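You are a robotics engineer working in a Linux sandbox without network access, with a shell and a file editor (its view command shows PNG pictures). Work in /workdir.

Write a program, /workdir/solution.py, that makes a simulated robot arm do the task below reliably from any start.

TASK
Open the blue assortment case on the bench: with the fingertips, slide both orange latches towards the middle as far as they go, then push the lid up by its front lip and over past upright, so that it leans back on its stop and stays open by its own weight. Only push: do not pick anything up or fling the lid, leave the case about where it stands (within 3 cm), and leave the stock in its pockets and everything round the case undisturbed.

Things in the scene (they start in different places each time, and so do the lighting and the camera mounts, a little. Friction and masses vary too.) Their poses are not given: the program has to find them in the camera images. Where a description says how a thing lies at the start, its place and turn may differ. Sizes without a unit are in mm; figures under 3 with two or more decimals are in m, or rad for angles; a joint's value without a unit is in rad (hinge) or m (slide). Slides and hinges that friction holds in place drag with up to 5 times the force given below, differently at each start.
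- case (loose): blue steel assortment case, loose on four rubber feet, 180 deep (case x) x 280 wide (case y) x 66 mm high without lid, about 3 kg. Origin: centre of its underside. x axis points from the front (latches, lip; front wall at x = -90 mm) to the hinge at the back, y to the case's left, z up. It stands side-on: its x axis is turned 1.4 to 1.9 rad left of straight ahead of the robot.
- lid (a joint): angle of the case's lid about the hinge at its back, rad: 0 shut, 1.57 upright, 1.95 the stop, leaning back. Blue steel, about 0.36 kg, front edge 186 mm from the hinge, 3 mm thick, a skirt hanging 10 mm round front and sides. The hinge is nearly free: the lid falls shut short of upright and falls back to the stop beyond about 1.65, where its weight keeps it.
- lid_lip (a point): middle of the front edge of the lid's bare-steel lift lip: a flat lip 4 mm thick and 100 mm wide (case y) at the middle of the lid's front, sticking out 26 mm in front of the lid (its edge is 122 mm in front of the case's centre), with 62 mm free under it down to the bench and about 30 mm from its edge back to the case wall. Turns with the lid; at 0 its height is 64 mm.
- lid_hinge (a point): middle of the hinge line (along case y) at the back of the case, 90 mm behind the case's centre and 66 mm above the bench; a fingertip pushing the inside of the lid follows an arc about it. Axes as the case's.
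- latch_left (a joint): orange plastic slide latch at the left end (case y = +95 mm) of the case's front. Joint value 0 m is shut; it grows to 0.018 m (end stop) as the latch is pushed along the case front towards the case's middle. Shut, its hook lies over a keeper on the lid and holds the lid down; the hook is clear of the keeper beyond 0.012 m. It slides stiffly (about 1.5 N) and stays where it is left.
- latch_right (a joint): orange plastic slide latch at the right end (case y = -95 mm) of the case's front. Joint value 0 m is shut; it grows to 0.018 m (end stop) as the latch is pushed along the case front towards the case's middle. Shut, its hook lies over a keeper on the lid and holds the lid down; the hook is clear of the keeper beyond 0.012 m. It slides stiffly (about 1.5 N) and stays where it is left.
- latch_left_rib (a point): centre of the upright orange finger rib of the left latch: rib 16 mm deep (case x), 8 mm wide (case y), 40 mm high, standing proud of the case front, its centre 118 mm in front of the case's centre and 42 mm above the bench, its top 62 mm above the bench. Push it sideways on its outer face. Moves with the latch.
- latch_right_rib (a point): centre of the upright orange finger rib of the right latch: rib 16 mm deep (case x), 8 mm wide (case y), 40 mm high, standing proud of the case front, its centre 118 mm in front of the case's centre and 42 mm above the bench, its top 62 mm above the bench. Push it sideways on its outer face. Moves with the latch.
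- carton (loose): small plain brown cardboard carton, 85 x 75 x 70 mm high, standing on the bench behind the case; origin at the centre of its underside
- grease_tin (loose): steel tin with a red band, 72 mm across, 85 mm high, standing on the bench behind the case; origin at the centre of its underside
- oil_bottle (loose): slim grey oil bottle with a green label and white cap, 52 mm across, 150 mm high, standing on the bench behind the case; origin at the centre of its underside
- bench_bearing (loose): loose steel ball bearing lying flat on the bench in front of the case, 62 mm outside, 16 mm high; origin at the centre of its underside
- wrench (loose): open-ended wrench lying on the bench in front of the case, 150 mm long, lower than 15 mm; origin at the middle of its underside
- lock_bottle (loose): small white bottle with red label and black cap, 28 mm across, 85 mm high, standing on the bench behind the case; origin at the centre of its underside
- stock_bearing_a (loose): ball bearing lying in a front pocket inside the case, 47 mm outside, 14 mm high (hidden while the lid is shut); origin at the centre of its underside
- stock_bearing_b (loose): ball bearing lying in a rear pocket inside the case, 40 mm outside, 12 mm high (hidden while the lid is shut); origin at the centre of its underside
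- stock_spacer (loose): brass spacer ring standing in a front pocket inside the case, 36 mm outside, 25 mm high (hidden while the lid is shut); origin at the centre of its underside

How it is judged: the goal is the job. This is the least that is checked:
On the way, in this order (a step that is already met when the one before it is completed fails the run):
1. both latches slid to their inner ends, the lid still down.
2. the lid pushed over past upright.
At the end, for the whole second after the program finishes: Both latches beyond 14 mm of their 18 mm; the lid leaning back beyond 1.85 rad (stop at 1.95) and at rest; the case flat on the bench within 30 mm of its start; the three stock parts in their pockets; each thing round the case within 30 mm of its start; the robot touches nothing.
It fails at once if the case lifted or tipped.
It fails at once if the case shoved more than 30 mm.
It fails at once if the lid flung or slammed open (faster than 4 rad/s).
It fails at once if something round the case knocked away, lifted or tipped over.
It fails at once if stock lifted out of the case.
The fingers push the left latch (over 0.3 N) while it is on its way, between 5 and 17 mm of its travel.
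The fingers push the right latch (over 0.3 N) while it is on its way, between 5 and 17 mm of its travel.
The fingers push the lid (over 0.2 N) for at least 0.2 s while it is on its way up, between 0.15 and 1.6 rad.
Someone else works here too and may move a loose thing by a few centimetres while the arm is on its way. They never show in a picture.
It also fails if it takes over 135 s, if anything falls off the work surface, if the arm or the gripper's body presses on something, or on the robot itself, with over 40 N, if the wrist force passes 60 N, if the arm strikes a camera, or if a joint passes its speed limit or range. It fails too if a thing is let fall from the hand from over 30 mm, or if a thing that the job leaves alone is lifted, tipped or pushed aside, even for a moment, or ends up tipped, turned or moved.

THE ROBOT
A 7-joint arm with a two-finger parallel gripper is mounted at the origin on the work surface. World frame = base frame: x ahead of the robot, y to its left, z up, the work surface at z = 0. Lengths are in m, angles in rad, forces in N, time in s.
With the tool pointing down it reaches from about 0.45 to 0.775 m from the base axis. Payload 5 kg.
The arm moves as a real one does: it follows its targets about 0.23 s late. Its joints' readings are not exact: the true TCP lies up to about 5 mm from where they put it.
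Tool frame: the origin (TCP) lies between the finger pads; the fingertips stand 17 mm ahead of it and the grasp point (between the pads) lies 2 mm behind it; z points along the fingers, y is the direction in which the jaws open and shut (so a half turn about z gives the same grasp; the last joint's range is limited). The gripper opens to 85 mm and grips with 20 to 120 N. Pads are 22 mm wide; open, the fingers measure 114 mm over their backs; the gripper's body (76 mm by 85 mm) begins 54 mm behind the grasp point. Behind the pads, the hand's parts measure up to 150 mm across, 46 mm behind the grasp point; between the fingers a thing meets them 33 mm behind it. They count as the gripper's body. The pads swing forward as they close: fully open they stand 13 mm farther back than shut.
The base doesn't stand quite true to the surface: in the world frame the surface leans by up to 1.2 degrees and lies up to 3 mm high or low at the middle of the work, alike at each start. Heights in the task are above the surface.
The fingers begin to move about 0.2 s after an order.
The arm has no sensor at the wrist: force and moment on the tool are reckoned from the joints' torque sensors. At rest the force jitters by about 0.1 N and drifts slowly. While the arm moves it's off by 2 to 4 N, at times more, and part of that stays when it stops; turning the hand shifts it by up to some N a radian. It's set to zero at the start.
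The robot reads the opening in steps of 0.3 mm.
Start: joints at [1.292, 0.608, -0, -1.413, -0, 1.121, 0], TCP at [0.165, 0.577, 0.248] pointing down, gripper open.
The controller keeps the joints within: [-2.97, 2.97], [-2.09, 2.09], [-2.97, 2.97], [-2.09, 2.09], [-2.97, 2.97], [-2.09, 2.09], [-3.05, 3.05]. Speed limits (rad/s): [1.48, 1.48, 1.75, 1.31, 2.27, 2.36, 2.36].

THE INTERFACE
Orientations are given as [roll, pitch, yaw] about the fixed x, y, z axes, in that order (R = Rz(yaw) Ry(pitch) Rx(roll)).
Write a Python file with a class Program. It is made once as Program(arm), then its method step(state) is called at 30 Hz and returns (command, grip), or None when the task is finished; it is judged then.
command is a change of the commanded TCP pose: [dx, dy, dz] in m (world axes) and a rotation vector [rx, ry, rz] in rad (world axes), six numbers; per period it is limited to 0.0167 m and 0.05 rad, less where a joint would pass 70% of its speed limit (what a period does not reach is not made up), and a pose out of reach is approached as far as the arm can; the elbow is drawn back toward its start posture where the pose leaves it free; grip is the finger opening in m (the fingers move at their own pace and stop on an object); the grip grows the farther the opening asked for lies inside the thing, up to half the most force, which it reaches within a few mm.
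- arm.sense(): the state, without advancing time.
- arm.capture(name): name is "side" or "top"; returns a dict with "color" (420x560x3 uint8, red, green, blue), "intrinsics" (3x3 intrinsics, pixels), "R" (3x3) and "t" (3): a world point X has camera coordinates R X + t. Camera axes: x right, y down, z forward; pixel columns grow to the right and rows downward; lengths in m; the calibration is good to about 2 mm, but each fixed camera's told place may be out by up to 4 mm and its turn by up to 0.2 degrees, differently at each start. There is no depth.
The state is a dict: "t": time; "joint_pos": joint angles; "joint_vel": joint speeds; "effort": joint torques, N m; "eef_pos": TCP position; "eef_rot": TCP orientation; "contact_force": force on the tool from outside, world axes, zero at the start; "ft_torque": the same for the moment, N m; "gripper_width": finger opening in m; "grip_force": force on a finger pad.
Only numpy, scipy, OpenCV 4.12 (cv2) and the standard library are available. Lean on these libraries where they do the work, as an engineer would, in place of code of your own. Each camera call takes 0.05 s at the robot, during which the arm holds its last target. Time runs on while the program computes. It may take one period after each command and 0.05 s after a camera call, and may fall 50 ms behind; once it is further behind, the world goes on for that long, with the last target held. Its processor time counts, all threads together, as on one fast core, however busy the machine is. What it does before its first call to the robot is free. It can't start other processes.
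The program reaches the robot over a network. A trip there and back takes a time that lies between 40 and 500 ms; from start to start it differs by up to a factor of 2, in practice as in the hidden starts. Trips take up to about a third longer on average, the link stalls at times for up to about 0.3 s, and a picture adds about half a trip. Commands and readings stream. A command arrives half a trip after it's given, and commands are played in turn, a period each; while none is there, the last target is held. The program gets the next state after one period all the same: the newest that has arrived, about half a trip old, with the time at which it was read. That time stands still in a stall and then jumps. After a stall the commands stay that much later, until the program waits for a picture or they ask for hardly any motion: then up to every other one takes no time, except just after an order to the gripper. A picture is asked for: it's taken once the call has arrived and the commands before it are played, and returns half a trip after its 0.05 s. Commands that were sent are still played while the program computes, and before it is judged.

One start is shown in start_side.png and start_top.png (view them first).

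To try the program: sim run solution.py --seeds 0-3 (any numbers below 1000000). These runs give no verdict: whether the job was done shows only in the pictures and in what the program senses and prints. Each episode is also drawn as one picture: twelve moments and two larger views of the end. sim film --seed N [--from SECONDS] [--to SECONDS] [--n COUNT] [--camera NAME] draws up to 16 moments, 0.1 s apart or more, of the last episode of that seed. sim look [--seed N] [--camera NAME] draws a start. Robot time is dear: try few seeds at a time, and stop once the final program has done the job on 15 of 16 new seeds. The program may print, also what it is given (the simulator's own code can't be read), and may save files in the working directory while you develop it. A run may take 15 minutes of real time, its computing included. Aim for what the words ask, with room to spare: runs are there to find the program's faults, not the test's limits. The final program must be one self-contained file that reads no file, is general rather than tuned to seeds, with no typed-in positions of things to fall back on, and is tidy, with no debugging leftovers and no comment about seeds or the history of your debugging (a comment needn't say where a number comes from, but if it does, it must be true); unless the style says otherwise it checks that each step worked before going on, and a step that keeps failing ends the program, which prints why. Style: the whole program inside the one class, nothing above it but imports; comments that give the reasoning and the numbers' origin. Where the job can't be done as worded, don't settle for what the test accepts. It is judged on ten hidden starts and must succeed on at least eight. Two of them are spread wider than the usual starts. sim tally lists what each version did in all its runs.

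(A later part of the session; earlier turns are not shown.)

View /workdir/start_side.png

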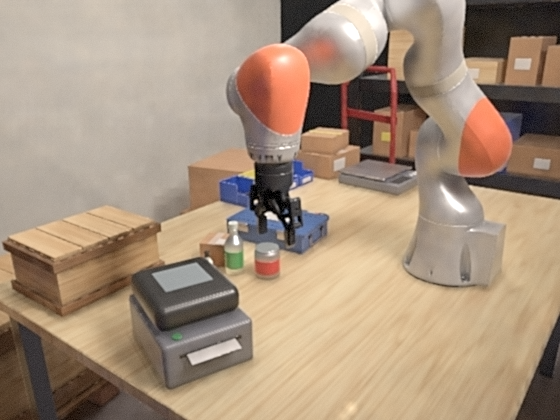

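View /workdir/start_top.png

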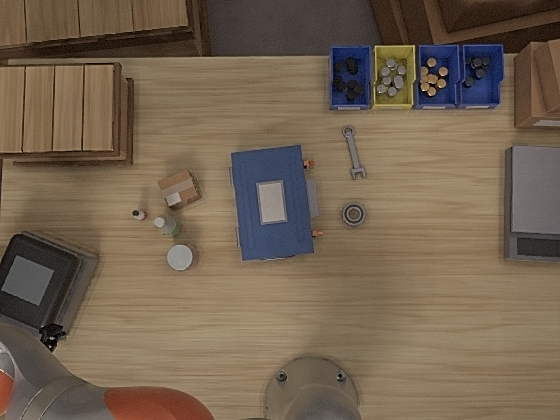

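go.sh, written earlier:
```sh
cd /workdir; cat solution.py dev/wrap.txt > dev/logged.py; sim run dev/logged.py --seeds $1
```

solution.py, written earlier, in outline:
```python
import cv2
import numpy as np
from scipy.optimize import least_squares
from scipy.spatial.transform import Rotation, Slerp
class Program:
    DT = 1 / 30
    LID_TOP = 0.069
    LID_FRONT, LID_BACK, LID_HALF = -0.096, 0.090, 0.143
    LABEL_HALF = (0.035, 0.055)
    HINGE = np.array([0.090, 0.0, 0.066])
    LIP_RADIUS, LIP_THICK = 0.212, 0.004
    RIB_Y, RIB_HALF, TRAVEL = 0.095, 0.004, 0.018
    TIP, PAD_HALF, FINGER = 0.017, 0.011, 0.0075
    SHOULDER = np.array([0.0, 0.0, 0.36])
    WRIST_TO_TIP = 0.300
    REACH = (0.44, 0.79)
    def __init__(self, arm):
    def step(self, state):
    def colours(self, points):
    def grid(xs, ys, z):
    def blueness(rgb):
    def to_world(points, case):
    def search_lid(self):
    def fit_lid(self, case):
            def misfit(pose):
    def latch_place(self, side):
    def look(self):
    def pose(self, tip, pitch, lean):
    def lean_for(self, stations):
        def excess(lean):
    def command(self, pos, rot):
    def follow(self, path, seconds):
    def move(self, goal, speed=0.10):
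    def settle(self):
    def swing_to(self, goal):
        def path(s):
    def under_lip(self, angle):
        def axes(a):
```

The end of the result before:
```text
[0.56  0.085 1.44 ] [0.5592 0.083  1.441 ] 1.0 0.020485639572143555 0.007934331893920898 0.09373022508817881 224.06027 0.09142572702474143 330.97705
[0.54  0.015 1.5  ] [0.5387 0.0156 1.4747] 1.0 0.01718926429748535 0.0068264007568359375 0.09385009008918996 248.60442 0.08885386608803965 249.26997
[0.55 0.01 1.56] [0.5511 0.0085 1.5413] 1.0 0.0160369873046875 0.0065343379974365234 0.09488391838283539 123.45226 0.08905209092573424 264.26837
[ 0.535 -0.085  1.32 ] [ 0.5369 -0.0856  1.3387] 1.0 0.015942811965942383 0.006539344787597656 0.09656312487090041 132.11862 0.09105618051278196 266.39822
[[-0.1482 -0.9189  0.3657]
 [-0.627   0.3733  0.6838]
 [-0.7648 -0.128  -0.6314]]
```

```bash
cd /workdir; bash dev/go.sh 0-1; ls pics | tail -3
```

```text
seed 0: ran (72.69 s)
  peaks (forces smoothed over 0.04 s; joint_speed as a share of its limit): {'wrist_N': 23.57, 'joint_speed': 0.46}
  printed:
    1 0.0
    -1 0.0
    0.0
    /workdir/dev/log_98486.pkl
seed 1: ran (65.38 s)
  peaks (forces smoothed over 0.04 s; joint_speed as a share of its limit): {'wrist_N': 21.34, 'joint_speed': 0.45}
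  printed:
    1 0.0
    -1 0.0
    0.0
    /workdir/dev/log_56454.pkl
seed 0 drawn, picture: /workdir/pics/film_6_0.png
seed 1 drawn, picture: /workdir/pics/film_6_1.png
2 run
look_7.png
look_8.png
look_9.png
```

View /workdir/pics/film_6_0.png

```bash
cd /workdir; cat > dev/an.py <<'E'
import sys;sys.path[:0]=['.','dev']
import pickle,numpy as np,cv2
from scipy.spatial.transform import Rotation as Ro
from solution import Program
np.set_printoptions(precision=4,suppress=True,linewidth=200)
log,pics=pickle.load(open('dev/log_%s.pkl'%sys.argv[1],'rb'))
class A:
    def sense(s): return log[0][0]
p=Program(A());o=[]
for q in pics:
    p.picture=q['c'];c=p.fit_lid(p.search_lid())
    if c is not None:p.case=c
    st=q['st'];print(round(st['t'],1),c,p.latch_place(1),p.latch_place(-1),(st['eef_pos']-q['pos'])*1e3)
    tip=st['eef_pos']+Ro.from_euler('xyz',st['eef_rot']).apply([0,0,.017])
    v=p.colours(p.to_world(p.grid(np.arange(-.24,.24,.001),np.arange(-.17,.17,.001),0.06),p.case)).astype('u1')[...,::-1].copy()
    cam=-q['c']['R'].T@q['c']['t'];t=cam+(tip-cam)*(cam[2]-.06)/(cam[2]-tip[2]);t=Ro.from_euler('z',-p.case[2]).apply(t-[*p.case[:2],0])
    cv2.circle(v,(int(t[0]*1e3+240),int(t[1]*1e3+170)),2,(0,255,0),-1);o.append(v)
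while len(o)%4:o.append(o[0]*0)
cv2.imwrite('dev/a.png',np.vstack([np.hstack(o[i:i+4]) for i in range(0,len(o),4)]))
W=1900;im=np.full((900,W,3),255,'u1');T=log[-1][0]['t'];last=''
t=np.array([l[0]['t'] for l in log]);C=Ro.from_euler('z',-p.case[2])
F=C.apply([l[0]['contact_force'] for l in log]);P=C.apply(np.array([l[0]['eef_pos'] for l in log])-[*p.case[:2],0])
for f in range(-20,25,5):cv2.line(im,(0,300-f*12),(W,300-f*12),(200,200,200));cv2.putText(im,str(f),(0,300-f*12),0,.4,0)
for s in range(0,int(T),5):cv2.line(im,(int(s/T*W),0),(int(s/T*W),900),(200,200,200));cv2.putText(im,str(s),(int(s/T*W),890),0,.4,0)
for k,col in enumerate([(0,0,255),(0,160,0),(255,0,0)]):
    cv2.polylines(im,[np.c_[t/T*W,300-F[:,k]*12].astype('i')],False,col);cv2.polylines(im,[np.c_[t/T*W,780-P[:,k]*700].astype('i')],False,col)
cv2.imwrite('dev/b.png',im)
E
python3 dev/an.py 56454; python3 dev/an.py 98486
```

View /workdir/dev/a.png

View /workdir/dev/b.png

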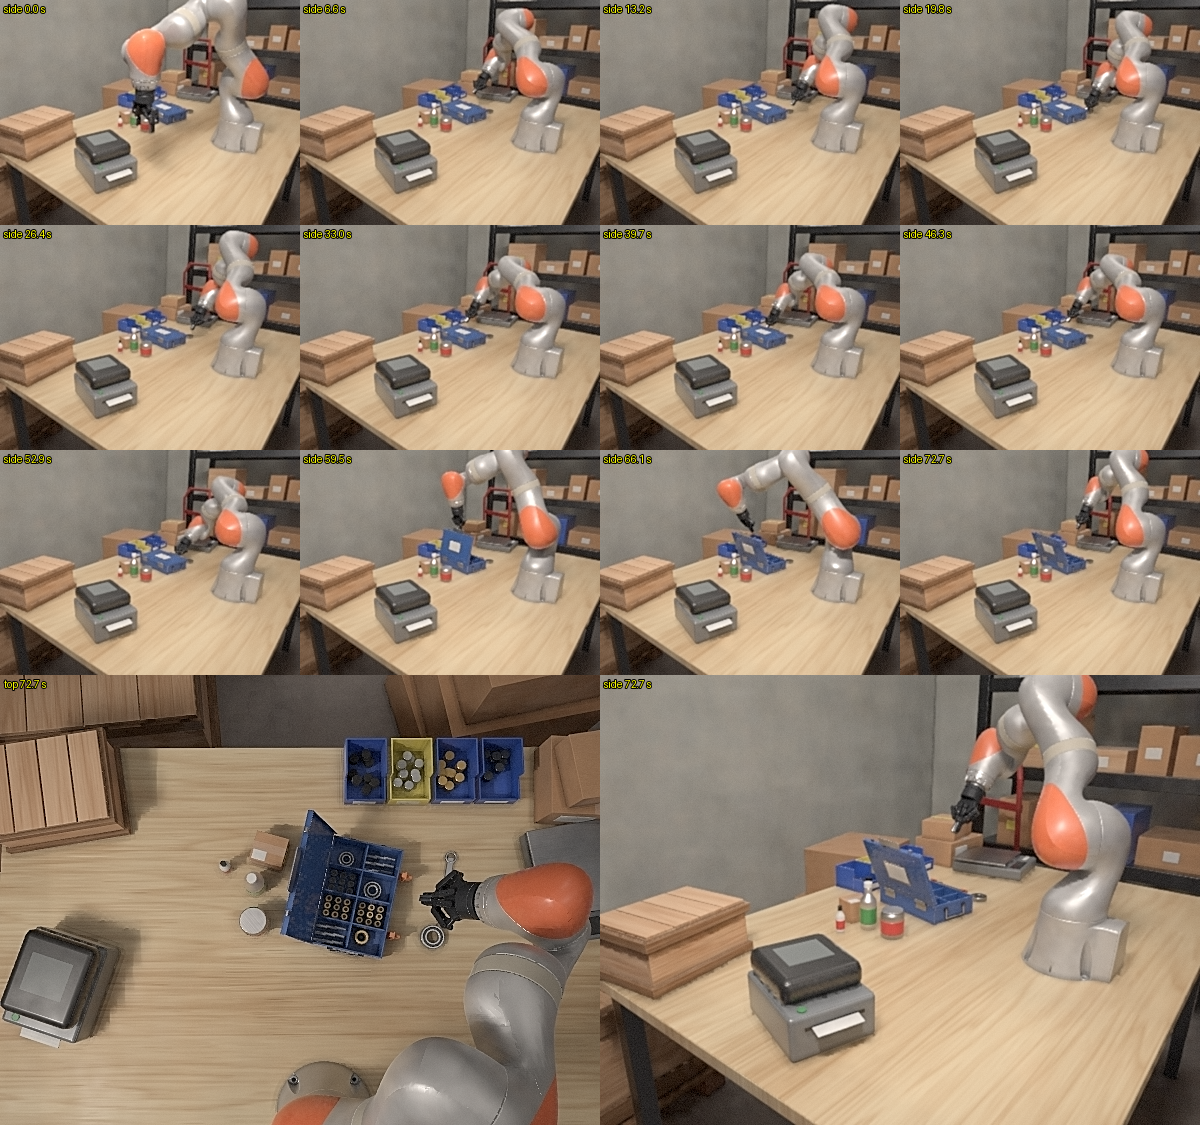

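```text
0.0 [0.5592 0.083  1.441 ] 0.09373022508817881 0.09142572702474143 [0. 0. 0.]
8.3 [0.5593 0.0825 1.4408] 0.09156249141118021 0.09154234564777457 [-0.0127  0.0063 -0.0133]
10.9 [0.5593 0.0825 1.4409] 0.09158526793649424 0.09164114198148204 [ 0.232  -0.0149  0.0616]
20.4 [0.5601 0.0831 1.4439] 0.07759239318729386 0.09171007366945216 [-1.0527  0.2691 -0.0829]
23.1 [0.5601 0.083  1.4445] 0.07700461971078933 0.09182192889474415 [ 0.2979  0.3053 -0.4018]
27.0 [0.5601 0.0831 1.4443] 0.07635361744652393 0.09217499458740784 [-0.0526  0.0141  0.0042]
36.4 [0.553  0.0858 1.4051] 0.0760533787654678 0.07554622847589133 [ 1.3186 -0.9184  0.3332]
39.1 [0.5516 0.0858 1.3982] 0.07548049929373235 0.07228186920441775 [-0.1339  0.3113 -0.3281]
41.8 [0.5516 0.0858 1.3982] 0.07515725016368124 0.0723403698592132 [0.139  0.0156 0.0359]
63.3 None 0.07578496840010521 0.0742403068106441 [-0.0047  0.0134  0.0083]
0.0 [ 0.5369 -0.0856  1.3387] 0.09656312487090041 0.09105618051278196 [0. 0. 0.]
8.6 [ 0.5369 -0.0856  1.3391] 0.09665504562149328 0.09117441185189175 [-0.0139  0.0035 -0.0192]
12.8 [ 0.5369 -0.0856  1.3391] 0.09670457020896565 0.09110184233936654 [-0.0023 -0.0056 -0.0019]
22.9 [ 0.5417 -0.0853  1.364 ] 0.08033305006167914 0.08963860969058772 [-1.1866  0.235  -0.1326]
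26.4 [ 0.5417 -0.0854  1.3646] 0.07821140322582854 0.08938285877385897 [ 0.2411  0.209  -0.3101]
31.1 [ 0.5417 -0.0853  1.3649] 0.07828562759687649 0.08949727566018444 [-0.1765  0.031   0.0007]
41.2 [ 0.5393 -0.0845  1.346 ] 0.07893029802664632 0.07669771912108403 [ 1.2404 -0.8236  0.3538]
44.5 [ 0.5393 -0.0846  1.3455] 0.07872073603008434 0.07320747474396462 [-0.0883  0.2449 -0.2531]
47.7 [ 0.5393 -0.0845  1.3453] 0.07808789238586572 0.07334789536700535 [ 0.3396 -0.0943  0.076 ]
69.8 None 0.0776277387081133 0.07286195530610932 [-0.0037  0.0111  0.0034]
```

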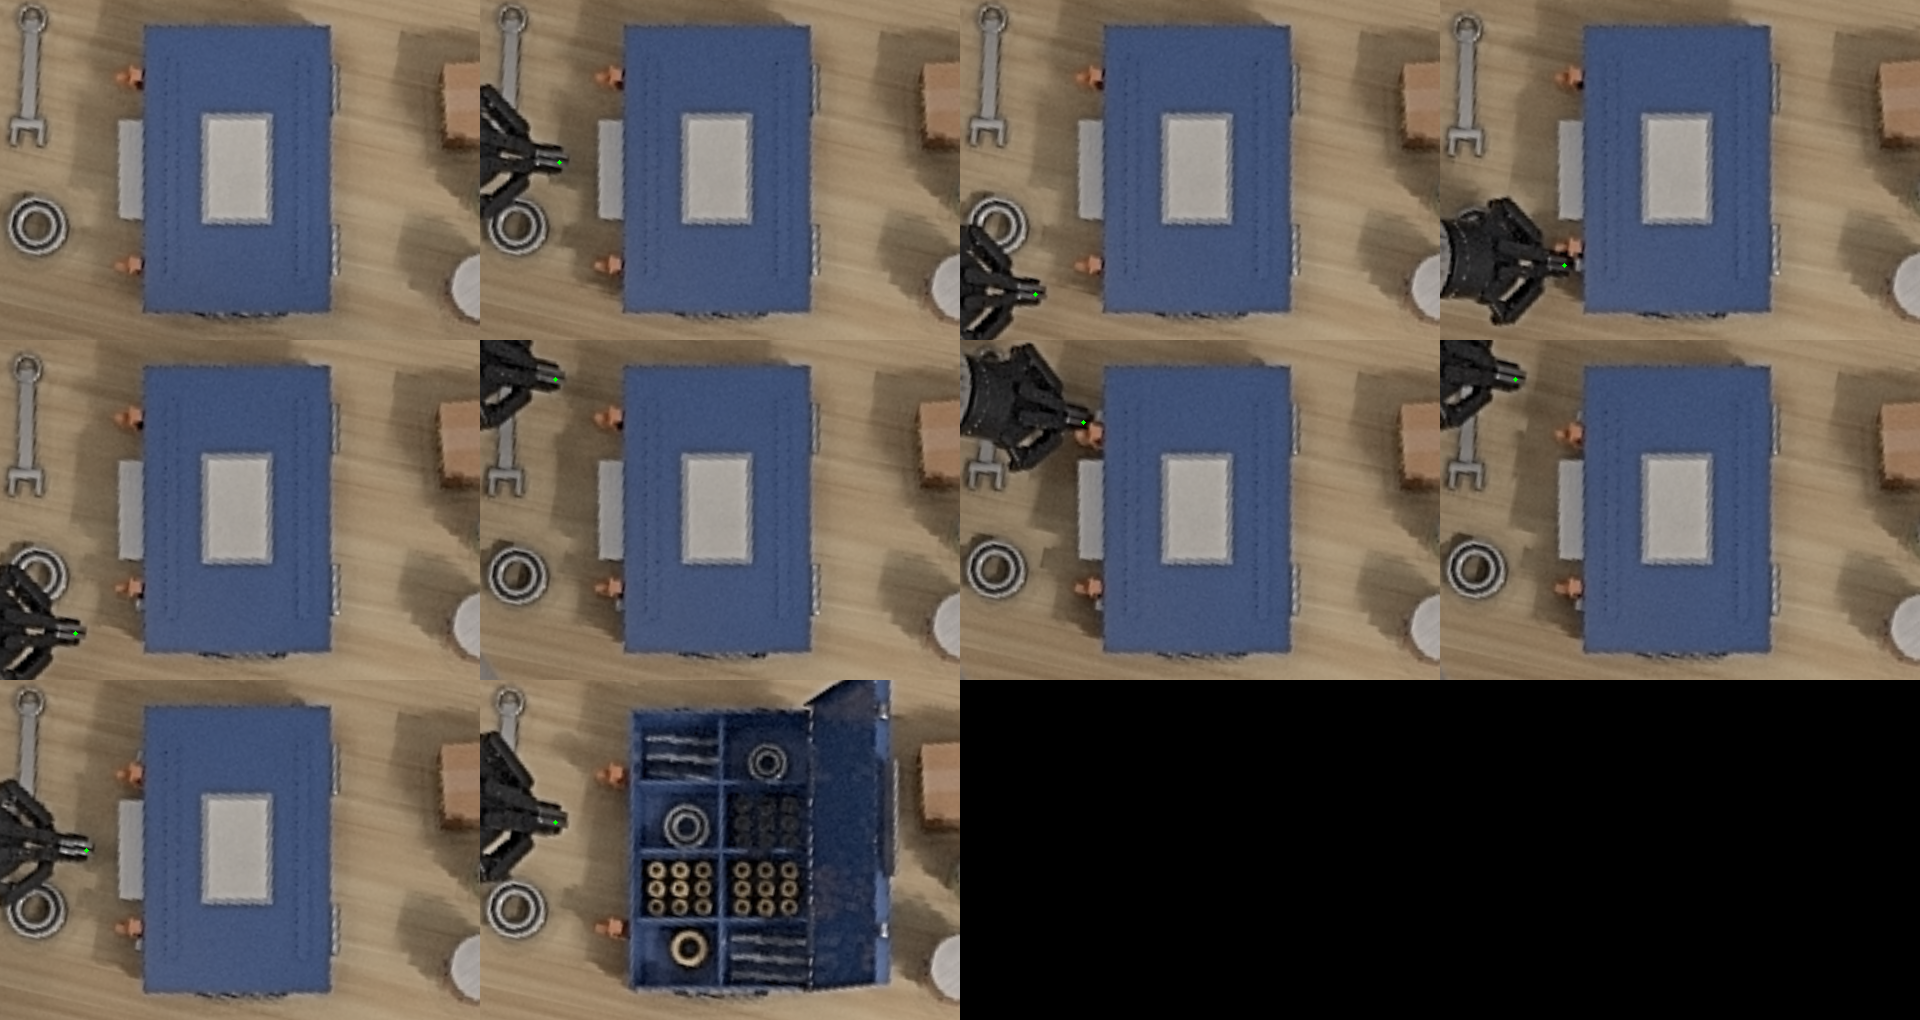

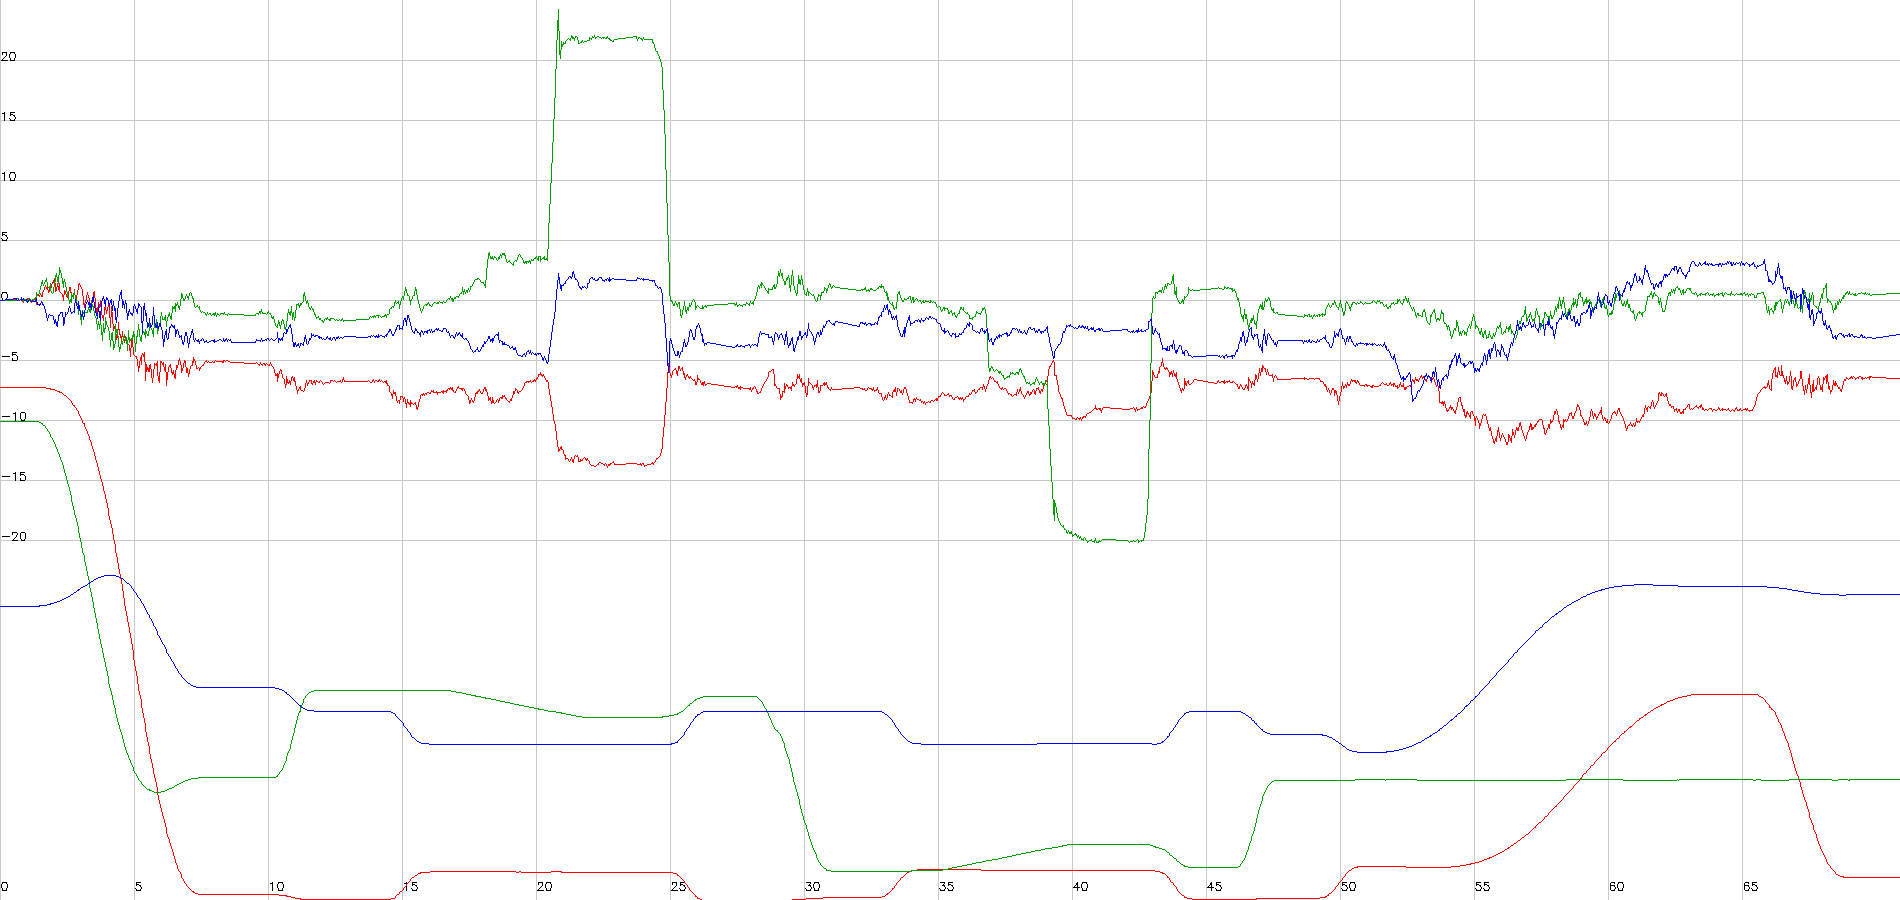

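```bash
cd /workdir; cat > dev/z.py <<'E'
import sys;sys.path[:0]=['.','dev']
import pickle,numpy as np,cv2
from scipy.spatial.transform import Rotation as Ro
from solution import Program
np.set_printoptions(precision=1,suppress=True,linewidth=200)
rows=[]
for n in sys.argv[1:]:
  log,pics=pickle.load(open('dev/log_%s.pkl'%n,'rb'))
  class A:
    def sense(s): return log[0][0]
  p=Program(A())
  for q in (pics[0],pics[-2]):
    p.picture=q['c'];p.case=p.fit_lid(p.search_lid())
    v=p.colours(p.to_world(p.grid(np.arange(-.14,-.08,.00025),np.arange(-.12,.12,.00025),0.062),p.case))
    o=(v[...,0]-v[...,1])
    v=np.hstack([v[...,::-1]*1.5,np.repeat(o[...,None]*3,3,2)]).clip(0,255).astype('u1')
    for y in(-95,-77,77,95): v[480+4*y,::6]=(0,255,0)
    rows.append(v)
  for l in log[::3]:
    st=l[0]
    if l[3]=='job' and l[2] is not None or (l[3]=='job/follow' and st['eef_pos'][2]<.07):
      C=Ro.from_euler('z',-l[2][2]);tip=st['eef_pos']+Ro.from_euler('xyz',st['eef_rot']).apply([0,0,.017])
      if n==sys.argv[1]:print(round(st['t'],2),C.apply(tip-[*l[2][:2],0])*1e3,C.apply(st['contact_force']))
cv2.imwrite('dev/a.png',np.hstack(rows))
E
python3 dev/z.py 56454 98486
```

View /workdir/dev/a.png

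```text
13.47 [-120.1  125.    38.2] [1.9 4.  2.3]
13.58 [-120.   125.    38.1] [1.8 4.  2.3]
13.68 [-120.  125.   38.] [1.9 3.8 2.2]
13.78 [-120.  125.   38.] [2.  3.9 2.2]
13.88 [-120.   124.9   38. ] [2.  4.  2.1]
13.97 [-120.   124.6   38. ] [2.1 4.  2. ]
14.08 [-120.   123.9   38. ] [2.4 4.4 2. ]
14.18 [-120.   123.2   38. ] [2.4 4.2 1.8]
14.28 [-120.   122.5   38. ] [2.8 4.8 1.6]
14.38 [-120.   121.7   38. ] [2.7 5.2 1.3]
14.48 [-120.   120.9   38. ] [2.8 5.6 0.9]
14.58 [-120.   120.1   38. ] [3.  5.5 0.8]
14.68 [-120.   119.3   38. ] [3.2 5.4 0.9]
14.79 [-120.   118.4   38. ] [2.9 5.3 1. ]
14.88 [-120.   117.7   38. ] [3.4 5.4 0.8]
14.98 [-120.   116.9   38. ] [3.3 5.5 0.9]
15.06 [-120.   116.3   38. ] [3.2 5.6 0.6]
15.17 [-120.   115.5   38. ] [2.7 5.8 1. ]
15.28 [-120.   114.6   38. ] [2.9 5.9 0.3]
15.38 [-120.   113.7   38. ] [2.6 5.4 0.6]
15.47 [-120.  113.   38.] [2.5 5.4 0.6]
15.57 [-120.   112.3   38. ] [2.6 5.5 0.2]
15.68 [-120.   111.4   38. ] [2.6 5.8 0.2]
15.78 [-120.   110.6   38. ] [ 2.6  6.2 -0.1]
15.88 [-120.   109.7   38. ] [2.6 6.4 0.1]
15.98 [-120.  109.   38.] [2.5 6.6 0. ]
16.08 [-120.   108.2   38. ] [2.1 6.6 0.5]
16.18 [-120.   107.4   38. ] [2.1 7.3 0.5]
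16.27 [-119.9  106.9   38. ] [ 0.3 12.1  2.5]
16.38 [-119.9  106.1   38. ] [-0.  11.7  2.4]
16.48 [-119.9  105.3   38. ] [-0.1 11.7  2.4]
16.57 [-119.9  104.5   38. ] [ 0.4 11.6  2.3]
16.68 [-119.9  103.7   38. ] [ 0.4 12.   2.6]
16.78 [-119.9  102.9   38. ] [ 0.2 12.   2.3]
16.88 [-119.9  102.1   38. ] [ 0.5 11.8  2. ]
16.98 [-119.9  101.3   38. ] [ 0.3 12.1  2.2]
17.07 [-119.9  100.6   38. ] [ 0.4 11.8  1.9]
17.19 [-119.9   99.6   38. ] [ 1.3 12.   1.8]
17.28 [-119.9   98.9   38. ] [ 1.2 11.7  2. ]
17.39 [-119.9   98.    38. ] [ 1.1 11.5  1.5]
17.48 [-119.9   97.3   38. ] [ 1.4 11.5  1.4]
17.58 [-119.9   96.5   38. ] [ 1.4 11.3  1.3]
17.68 [-119.9   95.7   38. ] [ 1.5 11.7  0.7]
17.78 [-119.9   94.9   38. ] [ 2.3 11.4  0.9]
17.88 [-119.9   94.1   38. ] [ 2.2 11.3  1.1]
17.98 [-119.9   93.3   38. ] [ 2.1 11.8  0.8]
18.08 [-119.9   92.5   38. ] [ 2.1 11.6  0.6]
18.18 [-119.9   91.7   37.9] [ 1.9 11.4  0.9]
18.28 [-119.9   90.9   37.9] [ 1.7 11.2  0.9]
29.43 [-120.3 -125.    38.3] [2.9 3.6 1. ]
29.54 [-120.1 -125.    38.1] [2.8 3.5 1.4]
29.64 [-120.1 -125.    38.1] [2.9 3.6 1.3]
29.74 [-120. -125.   38.] [2.8 3.7 1.2]
29.83 [-120. -125.   38.] [2.8 3.7 1.3]
29.95 [-120.  -124.6   38. ] [3.  3.3 1. ]
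30.04 [-120.  -124.1   38. ] [2.7 3.4 1.2]
30.14 [-120.  -123.5   38. ] [2.9 3.6 1.1]
30.24 [-120.  -122.7   38. ] [3.7 3.2 0.6]
30.34 [-120.  -121.9   38. ] [3.7 3.4 0.6]
30.44 [-120.  -121.1   38. ] [4.  2.6 0.6]
30.54 [-120.  -120.3   38. ] [4.1 2.5 0.5]
30.65 [-120.  -119.5   38. ] [4.1 2.4 0.5]
30.75 [-120.  -118.7   38. ] [4.4 2.5 0.3]
30.82 [-120.  -118.2   38. ] [4.1 1.  0.3]
30.94 [-120.  -117.4   38. ] [ 4.6 -0.9 -0.6]
31.04 [-120.  -116.6   38. ] [ 4.1 -0.9 -0.5]
31.15 [-120.  -115.7   38. ] [ 4.5 -0.7 -0.4]
31.24 [-120.  -115.    38.1] [ 3.9 -0.7 -0.2]
31.33 [-120.  -114.3   38.1] [ 3.6 -0.7 -0.5]
31.44 [-120.1 -113.4   38.1] [ 3.3 -0.7  0. ]
31.53 [-120.1 -112.7   38.1] [ 3.1 -0.5  0. ]
31.64 [-120.1 -111.8   38.1] [ 3.3 -0.2  0.2]
31.74 [-120.1 -111.    38.1] [ 3.1 -0.1  0.2]
31.84 [-120.1 -110.2   38.1] [3.1 0.2 0.4]
31.93 [-120.1 -109.5   38.1] [3.4 0.1 0.2]
32.03 [-120.1 -108.7   38.1] [3.3 0.  0.3]
32.14 [-120.1 -107.9   38.1] [3.3 0.1 0.2]
32.24 [-120.1 -107.1   38.1] [ 2.8 -0.1  0.5]
32.34 [-120.1 -106.3   38.1] [3.2 0.2 0.4]
32.45 [-120.1 -105.4   38.1] [3.1 0.3 1. ]
32.55 [-120.1 -104.6   38.1] [2.9 0.6 1. ]
32.65 [-120.1 -103.8   38.1] [2.8 0.4 1. ]
32.74 [-120.1 -103.1   38.1] [2.6 0.6 1.3]
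32.84 [-120.1 -102.3   38.1] [2.8 0.7 1.2]
32.95 [-120.1 -101.4   38.1] [2.7 0.6 1.7]
33.04 [-120.1 -100.7   38.1] [2.4 0.7 1.5]
33.12 [-120.1 -100.3   38.1] [ 3.  -2.9  0.7]
33.24 [-120.2  -99.7   38.2] [ 4.5 -8.6 -1. ]
33.34 [-120.3  -99.    38.2] [ 2.8 -9.3 -0.2]
33.43 [-120.3  -98.4   38.2] [ 1.8 -9.7 -0. ]
33.54 [-120.5  -97.6   38.2] [  1.  -10.    0.6]
33.64 [-120.5  -96.9   38.2] [ -0.3 -10.4   0.9]
33.74 [-120.6  -96.1   38.3] [ -0.6 -10.9   0.9]
33.84 [-120.6  -95.3   38.3] [ -0.8 -11.    1.1]
33.94 [-120.7  -94.6   38.3] [ -1.5 -11.2   1.2]
34.04 [-120.7  -93.8   38.3] [ -2.2 -11.9   1.2]
34.14 [-120.7  -93.    38.3] [ -2.3 -12.3   1.6]
34.23 [-120.8  -92.3   38.3] [ -2.5 -12.2   1.9]
34.34 [-120.8  -91.4   38.3] [ -3.  -12.1   2.2]
44.29 [-110.     0.    30.1] [0.3 3.9 1.1]
44.42 [-109.7    0.    30. ] [0.5 4.  1.3]
44.52 [-109.6    0.    30. ] [0.4 3.9 1.4]
44.62 [-109.6    0.    29.9] [0.2 4.  1.3]
44.72 [-109.6    0.    29.9] [0.3 3.9 1.1]
44.82 [-109.6    0.    30. ] [0.1 3.8 1. ]
44.92 [-109.6    0.    30.1] [0.1 3.9 1. ]
45.02 [-109.7    0.    30.4] [0.3 3.7 1.2]
45.12 [-109.7    0.    30.8] [0.4 3.9 0.4]
45.22 [-109.8    0.    31.3] [0.5 4.2 0.7]
45.31 [-109.9    0.    31.9] [0.6 3.8 0.4]
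45.4 [-110.     0.    32.5] [1.2 3.2 0.2]
45.51 [-110.2    0.    33.5] [ 1.5  3.5 -0.6]
45.62 [-110.4    0.    34.6] [ 1.3  3.8 -0.6]
45.72 [-110.5    0.1   35.7] [ 0.8  3.6 -0.8]
45.82 [-110.7    0.    36.9] [ 1.1  3.5 -2.7]
45.91 [-110.9    0.    38. ] [ 1.3  4.  -2.9]
46.01 [-111.1    0.    39.5] [ 1.4  4.5 -3.1]
46.11 [-111.3   -0.    41.1] [ 2.   4.8 -3.5]
46.22 [-111.5   -0.    43. ] [ 1.   4.4 -3.4]
46.31 [-111.7   -0.    44.7] [ 1.1  4.7 -2.6]
46.42 [-111.9   -0.1   46.8] [ 0.8  3.7 -2.4]
46.52 [-112.    -0.1   48.9] [ 0.7  3.2 -2.8]
46.61 [-112.2   -0.1   51. ] [ 0.1  3.5 -2.7]
46.72 [-112.3   -0.1   53.5] [ 0.4  2.8 -2.7]
46.82 [-112.4   -0.1   55.9] [ 0.4  2.3 -2.4]
46.91 [-112.5   -0.1   58.3] [ 0.6  1.9 -2.5]
63.81 [-130.    0.  250.] [4.2 4.1 1.2]
```

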